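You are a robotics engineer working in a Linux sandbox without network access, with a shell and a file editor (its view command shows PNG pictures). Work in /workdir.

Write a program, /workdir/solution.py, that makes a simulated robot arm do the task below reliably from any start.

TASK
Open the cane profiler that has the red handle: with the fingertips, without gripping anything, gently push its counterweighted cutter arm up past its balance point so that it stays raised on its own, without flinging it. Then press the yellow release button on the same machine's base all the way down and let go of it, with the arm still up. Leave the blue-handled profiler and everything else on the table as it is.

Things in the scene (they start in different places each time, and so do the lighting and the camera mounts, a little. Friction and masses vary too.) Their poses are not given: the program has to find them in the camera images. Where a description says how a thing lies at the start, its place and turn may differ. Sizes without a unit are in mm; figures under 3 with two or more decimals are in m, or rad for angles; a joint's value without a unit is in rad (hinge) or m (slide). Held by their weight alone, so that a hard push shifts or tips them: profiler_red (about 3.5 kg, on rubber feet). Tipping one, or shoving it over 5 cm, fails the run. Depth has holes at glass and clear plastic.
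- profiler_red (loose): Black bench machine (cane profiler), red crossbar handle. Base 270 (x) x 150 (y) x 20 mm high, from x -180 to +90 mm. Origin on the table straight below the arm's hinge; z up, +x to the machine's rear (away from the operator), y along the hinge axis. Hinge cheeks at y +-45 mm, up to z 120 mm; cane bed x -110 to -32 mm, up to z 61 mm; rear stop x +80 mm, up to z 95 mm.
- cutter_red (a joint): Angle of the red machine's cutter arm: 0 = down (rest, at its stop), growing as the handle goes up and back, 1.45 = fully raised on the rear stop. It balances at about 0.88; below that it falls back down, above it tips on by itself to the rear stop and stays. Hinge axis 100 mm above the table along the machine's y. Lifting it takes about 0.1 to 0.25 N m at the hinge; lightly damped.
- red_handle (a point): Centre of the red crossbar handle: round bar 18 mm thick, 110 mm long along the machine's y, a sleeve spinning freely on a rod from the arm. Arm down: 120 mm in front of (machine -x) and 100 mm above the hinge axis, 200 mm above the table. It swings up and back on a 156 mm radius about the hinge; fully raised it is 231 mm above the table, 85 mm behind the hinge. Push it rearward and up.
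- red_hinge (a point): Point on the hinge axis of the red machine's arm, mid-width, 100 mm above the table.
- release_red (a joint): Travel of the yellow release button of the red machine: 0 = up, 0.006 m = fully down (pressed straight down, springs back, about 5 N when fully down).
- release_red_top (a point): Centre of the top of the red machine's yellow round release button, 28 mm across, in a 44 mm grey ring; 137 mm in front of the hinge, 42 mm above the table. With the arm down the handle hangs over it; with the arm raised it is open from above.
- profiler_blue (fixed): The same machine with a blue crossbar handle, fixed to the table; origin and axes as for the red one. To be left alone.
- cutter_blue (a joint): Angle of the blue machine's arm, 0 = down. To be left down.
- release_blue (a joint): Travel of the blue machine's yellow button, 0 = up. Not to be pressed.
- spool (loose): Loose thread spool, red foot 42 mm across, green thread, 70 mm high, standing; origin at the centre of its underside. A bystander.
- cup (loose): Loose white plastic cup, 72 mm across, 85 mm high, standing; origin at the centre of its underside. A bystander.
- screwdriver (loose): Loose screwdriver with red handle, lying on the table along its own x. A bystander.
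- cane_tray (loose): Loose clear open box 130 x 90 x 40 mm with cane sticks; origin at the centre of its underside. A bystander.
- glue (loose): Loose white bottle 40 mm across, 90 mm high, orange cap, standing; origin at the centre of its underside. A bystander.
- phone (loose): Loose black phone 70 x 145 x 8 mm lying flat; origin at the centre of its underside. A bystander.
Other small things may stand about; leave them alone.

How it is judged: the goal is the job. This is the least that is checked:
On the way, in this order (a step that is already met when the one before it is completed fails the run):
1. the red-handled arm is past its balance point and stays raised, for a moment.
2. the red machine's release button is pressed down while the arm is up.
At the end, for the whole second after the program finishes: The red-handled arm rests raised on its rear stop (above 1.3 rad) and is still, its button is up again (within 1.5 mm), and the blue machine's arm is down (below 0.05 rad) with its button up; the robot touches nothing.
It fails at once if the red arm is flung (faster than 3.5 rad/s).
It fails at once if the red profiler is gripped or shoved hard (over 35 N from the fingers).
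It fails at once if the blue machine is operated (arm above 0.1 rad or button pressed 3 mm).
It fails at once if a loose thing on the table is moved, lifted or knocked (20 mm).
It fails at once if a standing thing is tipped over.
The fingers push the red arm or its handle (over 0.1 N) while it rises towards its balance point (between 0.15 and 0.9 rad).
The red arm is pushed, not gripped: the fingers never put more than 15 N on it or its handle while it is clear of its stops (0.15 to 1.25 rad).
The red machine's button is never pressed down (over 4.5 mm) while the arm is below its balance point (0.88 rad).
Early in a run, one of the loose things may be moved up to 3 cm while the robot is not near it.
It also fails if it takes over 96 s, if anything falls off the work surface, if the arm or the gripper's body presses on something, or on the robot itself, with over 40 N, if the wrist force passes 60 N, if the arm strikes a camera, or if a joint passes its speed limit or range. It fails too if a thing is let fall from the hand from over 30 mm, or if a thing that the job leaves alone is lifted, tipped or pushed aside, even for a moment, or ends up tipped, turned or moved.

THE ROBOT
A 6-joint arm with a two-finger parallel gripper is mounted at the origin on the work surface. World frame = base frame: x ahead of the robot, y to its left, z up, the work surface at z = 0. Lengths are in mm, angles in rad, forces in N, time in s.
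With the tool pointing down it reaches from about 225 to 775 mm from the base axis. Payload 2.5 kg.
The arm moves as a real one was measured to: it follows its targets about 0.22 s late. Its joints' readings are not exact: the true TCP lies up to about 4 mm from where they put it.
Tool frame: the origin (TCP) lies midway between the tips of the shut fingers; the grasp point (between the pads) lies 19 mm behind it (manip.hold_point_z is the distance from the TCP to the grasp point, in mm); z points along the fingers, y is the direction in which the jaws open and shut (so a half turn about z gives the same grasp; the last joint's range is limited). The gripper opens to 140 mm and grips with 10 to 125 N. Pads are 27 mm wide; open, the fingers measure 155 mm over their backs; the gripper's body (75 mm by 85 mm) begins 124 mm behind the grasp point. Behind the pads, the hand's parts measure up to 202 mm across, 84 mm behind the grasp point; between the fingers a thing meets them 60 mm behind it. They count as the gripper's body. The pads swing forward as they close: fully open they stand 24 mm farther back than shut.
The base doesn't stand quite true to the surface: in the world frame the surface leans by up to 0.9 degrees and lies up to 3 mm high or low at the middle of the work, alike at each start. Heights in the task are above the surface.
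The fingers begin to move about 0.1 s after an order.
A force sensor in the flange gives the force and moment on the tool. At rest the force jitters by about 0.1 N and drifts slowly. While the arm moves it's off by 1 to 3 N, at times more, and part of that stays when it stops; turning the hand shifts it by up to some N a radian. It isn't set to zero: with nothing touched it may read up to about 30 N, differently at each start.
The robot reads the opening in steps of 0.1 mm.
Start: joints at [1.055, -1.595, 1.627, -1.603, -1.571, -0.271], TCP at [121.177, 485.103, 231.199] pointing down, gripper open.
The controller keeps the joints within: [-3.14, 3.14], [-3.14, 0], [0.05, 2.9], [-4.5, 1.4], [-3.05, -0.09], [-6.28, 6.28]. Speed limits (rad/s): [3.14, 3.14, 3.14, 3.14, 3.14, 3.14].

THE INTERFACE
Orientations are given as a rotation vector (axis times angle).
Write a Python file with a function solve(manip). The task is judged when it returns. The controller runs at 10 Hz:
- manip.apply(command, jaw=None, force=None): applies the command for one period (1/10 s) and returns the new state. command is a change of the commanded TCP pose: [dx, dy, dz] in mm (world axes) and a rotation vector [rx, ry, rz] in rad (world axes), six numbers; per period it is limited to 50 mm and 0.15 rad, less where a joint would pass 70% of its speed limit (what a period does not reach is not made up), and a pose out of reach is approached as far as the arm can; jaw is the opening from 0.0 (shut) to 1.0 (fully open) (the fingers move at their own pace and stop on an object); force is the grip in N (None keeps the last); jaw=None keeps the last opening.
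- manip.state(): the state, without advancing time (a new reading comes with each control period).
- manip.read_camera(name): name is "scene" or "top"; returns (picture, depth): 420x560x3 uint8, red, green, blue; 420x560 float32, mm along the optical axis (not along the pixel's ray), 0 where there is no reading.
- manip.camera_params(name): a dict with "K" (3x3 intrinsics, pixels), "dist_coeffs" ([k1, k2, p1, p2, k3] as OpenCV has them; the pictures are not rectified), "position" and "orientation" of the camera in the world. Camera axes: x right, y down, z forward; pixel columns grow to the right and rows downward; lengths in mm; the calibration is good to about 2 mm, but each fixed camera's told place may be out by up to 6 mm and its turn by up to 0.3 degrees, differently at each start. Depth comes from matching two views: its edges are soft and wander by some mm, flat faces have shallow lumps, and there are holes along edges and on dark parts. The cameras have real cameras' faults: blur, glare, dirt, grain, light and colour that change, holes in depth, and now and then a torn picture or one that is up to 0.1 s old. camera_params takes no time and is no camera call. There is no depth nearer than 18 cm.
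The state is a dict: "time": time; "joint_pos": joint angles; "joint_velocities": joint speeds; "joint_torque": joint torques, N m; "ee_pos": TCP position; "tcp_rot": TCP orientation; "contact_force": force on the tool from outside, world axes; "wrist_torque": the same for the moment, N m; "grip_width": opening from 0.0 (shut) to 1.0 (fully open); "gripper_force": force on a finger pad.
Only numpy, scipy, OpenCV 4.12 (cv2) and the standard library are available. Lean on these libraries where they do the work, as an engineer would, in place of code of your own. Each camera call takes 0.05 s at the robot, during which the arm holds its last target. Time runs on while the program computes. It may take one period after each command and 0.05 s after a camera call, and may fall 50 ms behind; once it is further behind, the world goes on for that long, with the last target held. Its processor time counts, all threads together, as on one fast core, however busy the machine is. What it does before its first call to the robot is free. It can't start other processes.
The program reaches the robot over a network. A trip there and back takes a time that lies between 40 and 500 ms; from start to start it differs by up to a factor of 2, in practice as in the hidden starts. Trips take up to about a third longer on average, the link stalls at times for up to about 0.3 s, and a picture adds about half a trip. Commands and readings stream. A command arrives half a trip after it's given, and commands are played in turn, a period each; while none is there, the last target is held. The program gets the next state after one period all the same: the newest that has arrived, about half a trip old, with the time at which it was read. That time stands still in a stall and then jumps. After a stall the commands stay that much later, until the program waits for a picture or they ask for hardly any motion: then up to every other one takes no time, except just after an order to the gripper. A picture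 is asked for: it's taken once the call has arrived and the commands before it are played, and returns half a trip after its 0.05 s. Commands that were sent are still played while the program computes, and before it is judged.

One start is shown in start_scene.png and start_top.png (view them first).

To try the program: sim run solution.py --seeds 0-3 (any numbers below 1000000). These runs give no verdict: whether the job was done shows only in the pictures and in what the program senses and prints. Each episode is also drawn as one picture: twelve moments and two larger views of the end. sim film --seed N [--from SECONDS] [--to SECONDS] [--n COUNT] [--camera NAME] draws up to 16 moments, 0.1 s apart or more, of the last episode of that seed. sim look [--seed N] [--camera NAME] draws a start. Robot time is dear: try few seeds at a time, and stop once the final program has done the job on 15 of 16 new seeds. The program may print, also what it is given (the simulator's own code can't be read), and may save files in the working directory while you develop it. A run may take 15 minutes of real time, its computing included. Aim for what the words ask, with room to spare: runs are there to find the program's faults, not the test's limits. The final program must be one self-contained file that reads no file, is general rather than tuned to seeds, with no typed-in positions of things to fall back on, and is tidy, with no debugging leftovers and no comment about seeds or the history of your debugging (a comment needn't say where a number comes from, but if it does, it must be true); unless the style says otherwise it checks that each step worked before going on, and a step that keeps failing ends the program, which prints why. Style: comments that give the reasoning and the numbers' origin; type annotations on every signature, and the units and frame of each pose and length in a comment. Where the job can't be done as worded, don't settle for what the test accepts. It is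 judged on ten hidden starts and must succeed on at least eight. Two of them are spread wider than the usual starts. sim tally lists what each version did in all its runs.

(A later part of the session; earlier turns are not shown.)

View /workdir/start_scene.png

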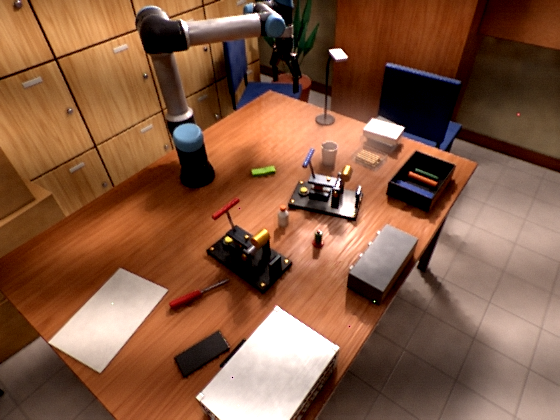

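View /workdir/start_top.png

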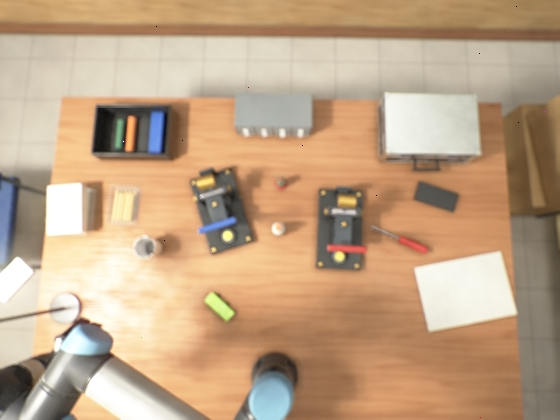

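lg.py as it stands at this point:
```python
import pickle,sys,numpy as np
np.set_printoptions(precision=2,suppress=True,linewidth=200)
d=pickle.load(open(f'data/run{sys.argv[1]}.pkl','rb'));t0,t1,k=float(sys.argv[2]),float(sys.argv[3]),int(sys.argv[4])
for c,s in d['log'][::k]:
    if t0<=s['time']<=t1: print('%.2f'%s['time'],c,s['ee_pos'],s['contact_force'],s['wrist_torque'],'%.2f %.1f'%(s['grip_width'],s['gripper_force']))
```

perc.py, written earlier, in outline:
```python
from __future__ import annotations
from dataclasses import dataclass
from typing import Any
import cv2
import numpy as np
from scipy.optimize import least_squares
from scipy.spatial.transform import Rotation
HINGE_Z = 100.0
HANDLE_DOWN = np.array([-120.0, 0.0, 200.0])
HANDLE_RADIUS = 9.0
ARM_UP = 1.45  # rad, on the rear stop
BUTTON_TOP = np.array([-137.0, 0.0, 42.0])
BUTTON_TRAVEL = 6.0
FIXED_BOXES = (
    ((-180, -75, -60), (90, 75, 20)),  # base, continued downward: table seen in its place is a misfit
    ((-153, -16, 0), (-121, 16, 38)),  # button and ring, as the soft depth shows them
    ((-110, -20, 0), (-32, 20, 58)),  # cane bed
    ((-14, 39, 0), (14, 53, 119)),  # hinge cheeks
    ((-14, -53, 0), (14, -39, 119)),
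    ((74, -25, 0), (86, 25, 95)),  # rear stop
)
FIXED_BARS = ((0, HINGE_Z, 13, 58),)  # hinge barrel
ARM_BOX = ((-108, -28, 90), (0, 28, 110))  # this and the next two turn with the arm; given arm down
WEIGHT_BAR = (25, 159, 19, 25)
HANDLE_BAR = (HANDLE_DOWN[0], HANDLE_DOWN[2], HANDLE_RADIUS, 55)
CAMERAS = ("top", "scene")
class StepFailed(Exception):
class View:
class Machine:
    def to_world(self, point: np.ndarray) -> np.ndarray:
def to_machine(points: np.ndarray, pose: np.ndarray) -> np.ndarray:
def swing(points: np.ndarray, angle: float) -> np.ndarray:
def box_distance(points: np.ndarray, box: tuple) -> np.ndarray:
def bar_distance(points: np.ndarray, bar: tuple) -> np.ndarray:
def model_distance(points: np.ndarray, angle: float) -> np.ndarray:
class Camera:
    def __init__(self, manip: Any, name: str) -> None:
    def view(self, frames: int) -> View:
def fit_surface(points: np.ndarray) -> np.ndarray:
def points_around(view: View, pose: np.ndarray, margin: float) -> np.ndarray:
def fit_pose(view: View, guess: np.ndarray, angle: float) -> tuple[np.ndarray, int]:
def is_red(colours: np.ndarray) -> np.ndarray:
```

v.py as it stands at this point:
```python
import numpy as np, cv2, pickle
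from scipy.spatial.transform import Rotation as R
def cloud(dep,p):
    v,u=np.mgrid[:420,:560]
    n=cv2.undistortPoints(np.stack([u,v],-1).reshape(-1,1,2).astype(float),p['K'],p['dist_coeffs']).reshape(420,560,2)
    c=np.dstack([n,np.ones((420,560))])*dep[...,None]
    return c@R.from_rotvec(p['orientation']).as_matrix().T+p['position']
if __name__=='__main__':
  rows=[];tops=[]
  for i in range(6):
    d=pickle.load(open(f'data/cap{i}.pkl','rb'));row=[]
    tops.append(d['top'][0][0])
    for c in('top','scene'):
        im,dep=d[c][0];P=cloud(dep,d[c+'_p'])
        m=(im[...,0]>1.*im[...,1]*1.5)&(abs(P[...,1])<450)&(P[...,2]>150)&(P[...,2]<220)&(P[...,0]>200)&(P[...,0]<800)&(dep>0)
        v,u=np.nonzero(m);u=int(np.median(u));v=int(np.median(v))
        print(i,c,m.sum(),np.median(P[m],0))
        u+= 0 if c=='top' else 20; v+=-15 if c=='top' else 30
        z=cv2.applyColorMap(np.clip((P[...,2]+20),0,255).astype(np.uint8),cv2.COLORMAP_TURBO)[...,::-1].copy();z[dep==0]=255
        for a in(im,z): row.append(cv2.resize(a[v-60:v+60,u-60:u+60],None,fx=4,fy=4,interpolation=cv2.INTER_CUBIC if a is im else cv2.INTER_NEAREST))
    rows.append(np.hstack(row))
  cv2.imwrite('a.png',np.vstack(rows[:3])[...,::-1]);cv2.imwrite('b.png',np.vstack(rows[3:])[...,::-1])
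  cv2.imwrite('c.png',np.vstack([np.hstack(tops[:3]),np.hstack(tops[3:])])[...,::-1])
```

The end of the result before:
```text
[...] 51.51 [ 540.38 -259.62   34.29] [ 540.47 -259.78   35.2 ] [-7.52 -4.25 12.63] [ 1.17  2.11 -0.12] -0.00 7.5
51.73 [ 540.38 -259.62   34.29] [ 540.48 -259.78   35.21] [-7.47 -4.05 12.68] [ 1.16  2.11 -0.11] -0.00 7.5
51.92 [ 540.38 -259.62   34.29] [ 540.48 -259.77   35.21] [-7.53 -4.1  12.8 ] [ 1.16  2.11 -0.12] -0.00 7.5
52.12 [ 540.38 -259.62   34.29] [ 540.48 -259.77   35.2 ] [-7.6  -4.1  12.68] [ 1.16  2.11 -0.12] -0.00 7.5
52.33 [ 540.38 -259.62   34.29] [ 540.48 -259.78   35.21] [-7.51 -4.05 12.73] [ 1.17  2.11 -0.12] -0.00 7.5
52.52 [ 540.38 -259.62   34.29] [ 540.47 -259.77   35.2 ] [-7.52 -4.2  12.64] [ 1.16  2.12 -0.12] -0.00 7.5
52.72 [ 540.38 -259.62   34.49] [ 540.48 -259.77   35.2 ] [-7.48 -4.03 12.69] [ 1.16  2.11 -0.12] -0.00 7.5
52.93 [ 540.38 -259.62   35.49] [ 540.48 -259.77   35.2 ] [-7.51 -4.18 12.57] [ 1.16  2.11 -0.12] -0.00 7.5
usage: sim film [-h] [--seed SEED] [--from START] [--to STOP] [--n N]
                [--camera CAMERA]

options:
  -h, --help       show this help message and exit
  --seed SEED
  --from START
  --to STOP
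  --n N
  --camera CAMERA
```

```bash
cd /workdir; python3 lg.py 343608 15 20 3; sim film --seed 1 --from 17.3 --to 18.8 --n 16 --camera top; sim film --seed 1 --from 12 --to 51 --n 4 --camera scene
```

```text
15.01 [ 551.45 -220.09  198.79] [ 542.32 -223.23  190.48] [-3.91 -8.1  -4.07] [-0.17  1.04 -0.07] 0.00 0.7
15.28 [ 557.79 -217.88  203.79] [ 547.76 -221.3   195.56] [-4.07 -7.09 -4.64] [-0.1   1.03 -0.04] 0.00 0.7
15.60 [ 564.38 -215.58  208.43] [ 554.31 -218.99  201.05] [-4.16 -7.37 -4.39] [-0.03  1.02 -0.03] 0.00 0.6
15.88 [ 571.19 -213.2   212.69] [ 560.41 -216.84  205.64] [-4.16 -6.98 -4.16] [ 0.02  0.99 -0.01] 0.00 0.6
16.20 [ 578.2  -210.74  216.57] [ 567.48 -214.36  210.37] [-4.27 -6.94 -4.04] [ 0.    0.95 -0.03] 0.00 0.5
16.51 [ 585.4  -208.22  220.04] [ 574.6  -211.89  214.57] [-3.96 -7.28 -4.35] [ 0.01  0.92 -0.03] 0.00 0.5
16.81 [ 592.76 -205.64  223.11] [ 581.71 -209.41  218.24] [-3.73 -6.93 -4.06] [-0.01  0.88 -0.04] 0.00 0.4
17.08 [ 600.26 -203.    225.75] [ 588.39 -207.07  221.26] [-3.47 -7.37 -4.12] [-0.04  0.84 -0.05] 0.00 0.4
17.38 [ 607.89 -200.32  227.94] [ 595.83 -204.48  224.14] [-3.29 -7.13 -4.6 ] [-0.05  0.82 -0.06] 0.00 0.3
17.69 [ 615.62 -197.6   229.69] [ 603.61 -201.76  226.67] [-3.08 -6.78 -4.21] [-0.06  0.78 -0.06] 0.00 0.3
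18.00 [ 623.42 -194.85  231.  ] [ 611.51 -199.    228.75] [-3.22 -7.21 -3.72] [-0.08  0.74 -0.07] 0.00 0.2
18.29 [ 631.28 -192.08  231.87] [ 619.07 -196.34  230.27] [-2.8  -7.49 -4.03] [-0.1   0.71 -0.09] 0.00 0.2
18.59 [ 639.17 -189.29  232.3 ] [ 626.92 -193.6   231.41] [-2.97 -7.23 -4.04] [-0.13  0.66 -0.1 ] 0.00 0.2
18.90 [ 647.08 -186.5   232.28] [ 635.01 -190.75  232.08] [-2.68 -7.96 -3.4 ] [-0.15  0.62 -0.12] 0.00 0.1
19.20 [ 654.96 -183.71  231.82] [ 642.92 -187.96  232.32] [-2.83 -7.74 -3.57] [-0.16  0.59 -0.11] 0.00 0.1
19.51 [ 662.82 -180.93  230.91] [ 651.05 -185.12  232.08] [-2.4  -7.69 -3.63] [-0.2   0.54 -0.13] 0.00 0.0
19.80 [ 669.06 -178.72  229.84] [ 658.71 -182.41  231.41] [-2.08 -8.19 -3.71] [-0.19  0.53 -0.13] 0.00 0.0
picture: /workdir/pics/part_0_1.png
picture: /workdir/pics/part_1_1.png
```

```bash
cd /workdir; sim film --seed 1 --from 19.2 --to 20.7 --n 16 --camera top;  sim film --seed 1 --from 19.2 --to 20.7 --n 16 --camera scene
```

```text
picture: /workdir/pics/part_2_1.png
picture: /workdir/pics/part_3_1.png
```

View /workdir/pics/part_3_1.png

View /workdir/pics/part_1_1.png

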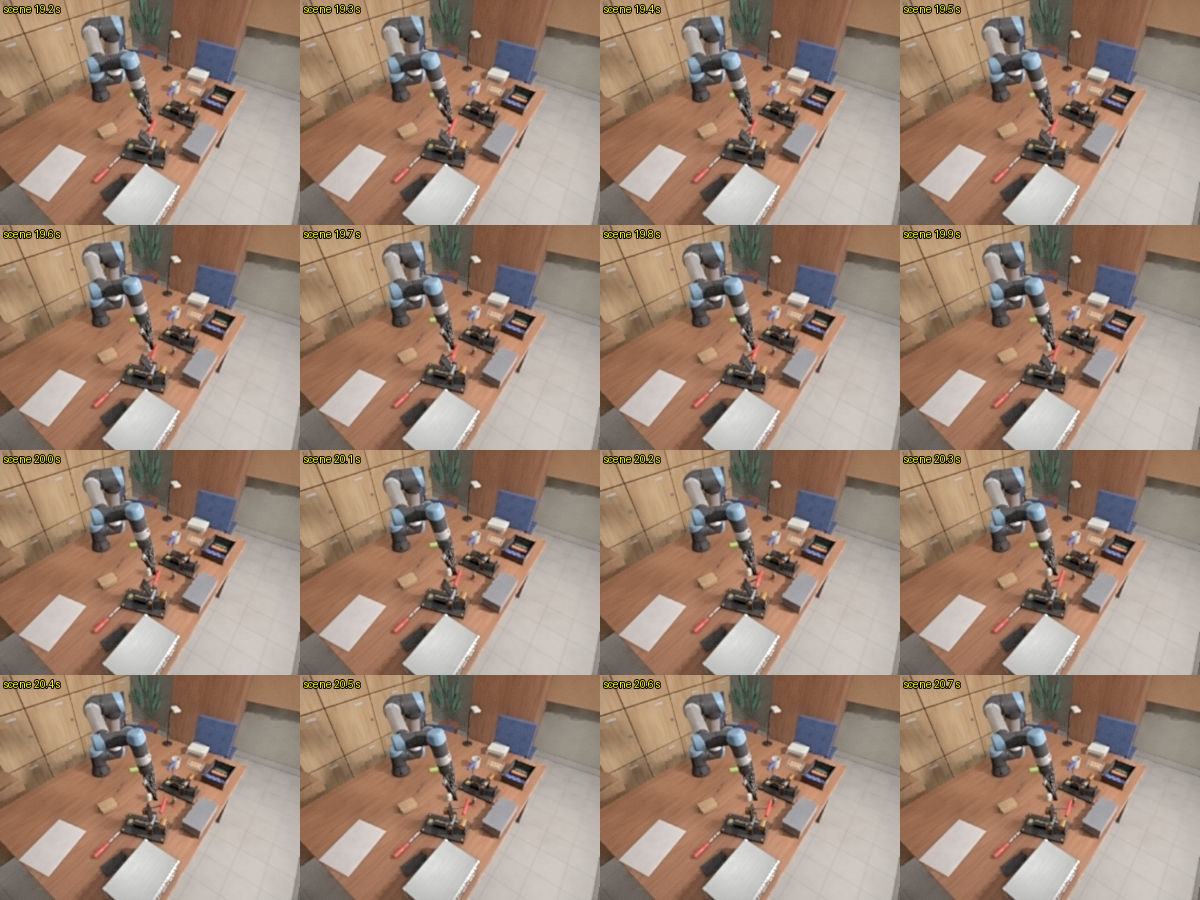

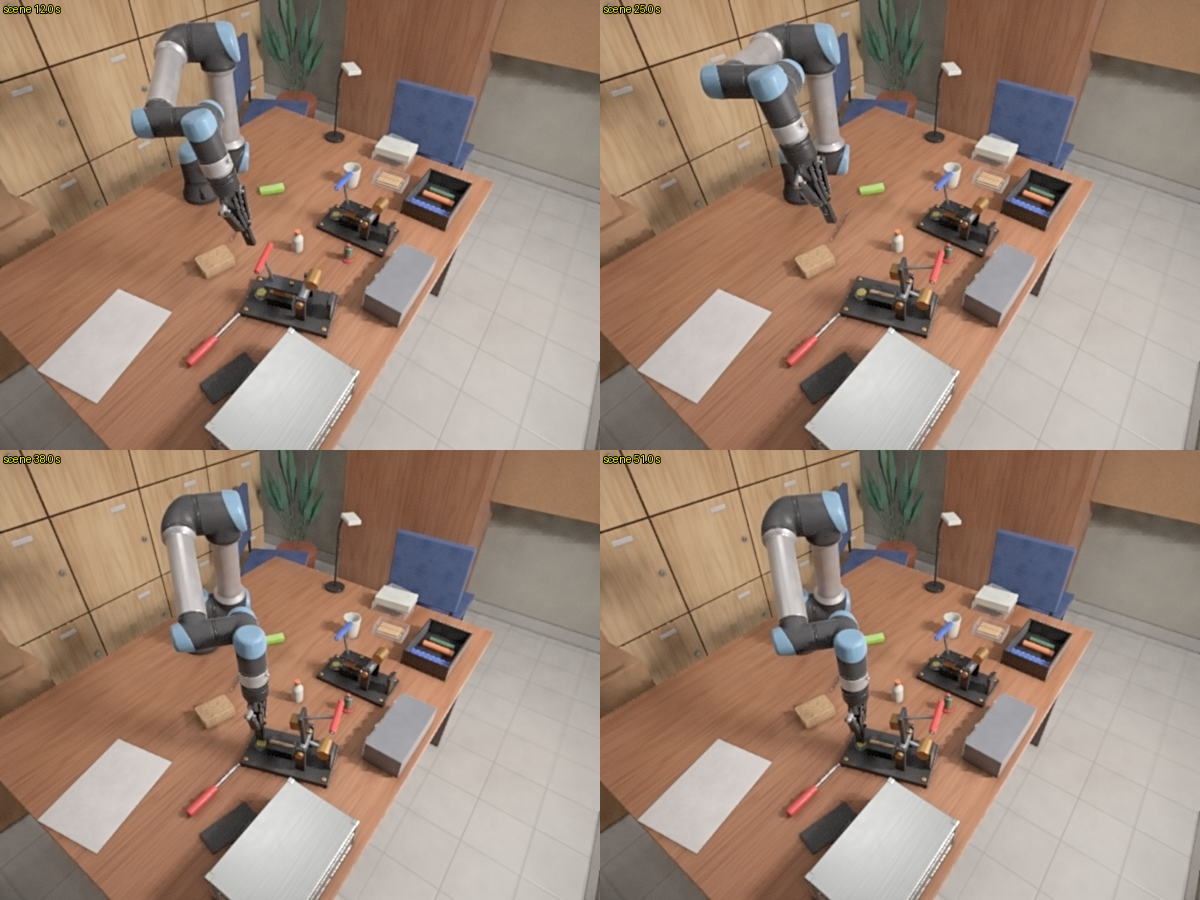

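```bash
cd /workdir; cat > t2.py <<'E'
import pickle
from perc import *
from v import cloud
class M:
    def __init__(s,d):s.d=d;s.i=0
    def camera_params(s,n):return s.d[n+'_p']
    def read_camera(s,n):s.i+=1;return s.d[n][s.i%len(s.d[n])]
for i in range(6):
    m=M(pickle.load(open(f'data/cap{i}.pkl','rb')));vs=[Camera(m,n).view(2) for n in CAMERAS];g=find_machine(vs)
    for v in vs:
        k=abs(v.points[:,2]-200)<18;near=np.linalg.norm(v.points[:,:2]-g[:2],axis=1)<170;hand=to_machine(v.points,g)[:,0]<-80
        other=k&~near&(abs(v.points[:,1])<400)&(v.points[:,0]>300)
        print(i,(k&near&hand).sum(),is_red(v.colours[k&near&hand]).mean().round(2),'other',other.sum(),is_red(v.colours[other]).sum())
    P=cloud(m.d['scene'][0][1],m.d['scene_p'])[m.d['scene'][0][1]>0];k=(P[:,2]>230)&(P[:,1]>570)&(P[:,1]<900)&(P[:,0]>200)&(P[:,0]<800);print(' lamp',np.percentile(P[k],[3,97],axis=0).round())
im=np.full((600,1400,3),255,np.uint8)
for tag,g in(('360943',[639,147,-.44]),('343608',[671,-213,.34])):
    d=pickle.load(open(f'data/run{tag}.pkl','rb'));D={n+'_p':p for n,p in d['params'].items()}
    for n in CAMERAS:D[n]=[r for a,t,r in d['pics'] if a==n and t>20]
    for n in CAMERAS:
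        v=Camera(M(D),n).view(4);p,_=fit_pose(v,np.array(g),1.45);L=to_machine(v.points,p);k=(abs(L[:,0]+45)<160)&(abs(L[:,1])<60)
        im[(580-L[k,2]*2).astype(int).clip(0,599),((L[k,0]+220)*2).astype(int)]=v.colours[k]
        k=(abs(L[:,0]+20)<45)&(abs(L[:,1])<100)|(abs(L[:,0]+100)<12)&(abs(L[:,1])<100)
        im[(580-L[k,2]*2).astype(int).clip(0,599),((L[k,1]+520)*2).astype(int)]=v.colours[k]
for g in range(0,300,20):cv2.line(im,(0,580-2*g),(1400,580-2*g),(255,150,150) if g%100==0 else (225,225,225))
for g in range(0,700,20):cv2.line(im,(2*g,0),(2*g,600),(255,150,150) if g%100==20 else (225,225,225))
cv2.imwrite('a.png',im[...,::-1])
E
python3 t2.py
```

View /workdir/a.png

```text
0 336 1.0 other 292 0
0 81 0.7 other 208 0
 lamp [[267. 571. 374.]
 [349. 664. 411.]]
1 320 1.0 other 275 0
1 134 1.0 other 87 2
 lamp [[245. 572. 326.]
 [345. 708. 401.]]
2 327 1.0 other 257 0
2 118 1.0 other 177 3
 lamp [[270. 571. 396.]
 [342. 647. 414.]]
3 273 1.0 other 282 0
3 219 1.0 other 114 3
 lamp [[239. 573. 342.]
 [349. 709. 405.]]
4 307 1.0 other 351 0
4 82 1.0 other 194 0
 lamp [[262. 572. 361.]
 [348. 654. 413.]]
5 303 1.0 other 296 0
5 60 1.0 other 183 3
 lamp [[274. 572. 389.]
 [345. 636. 402.]]
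```

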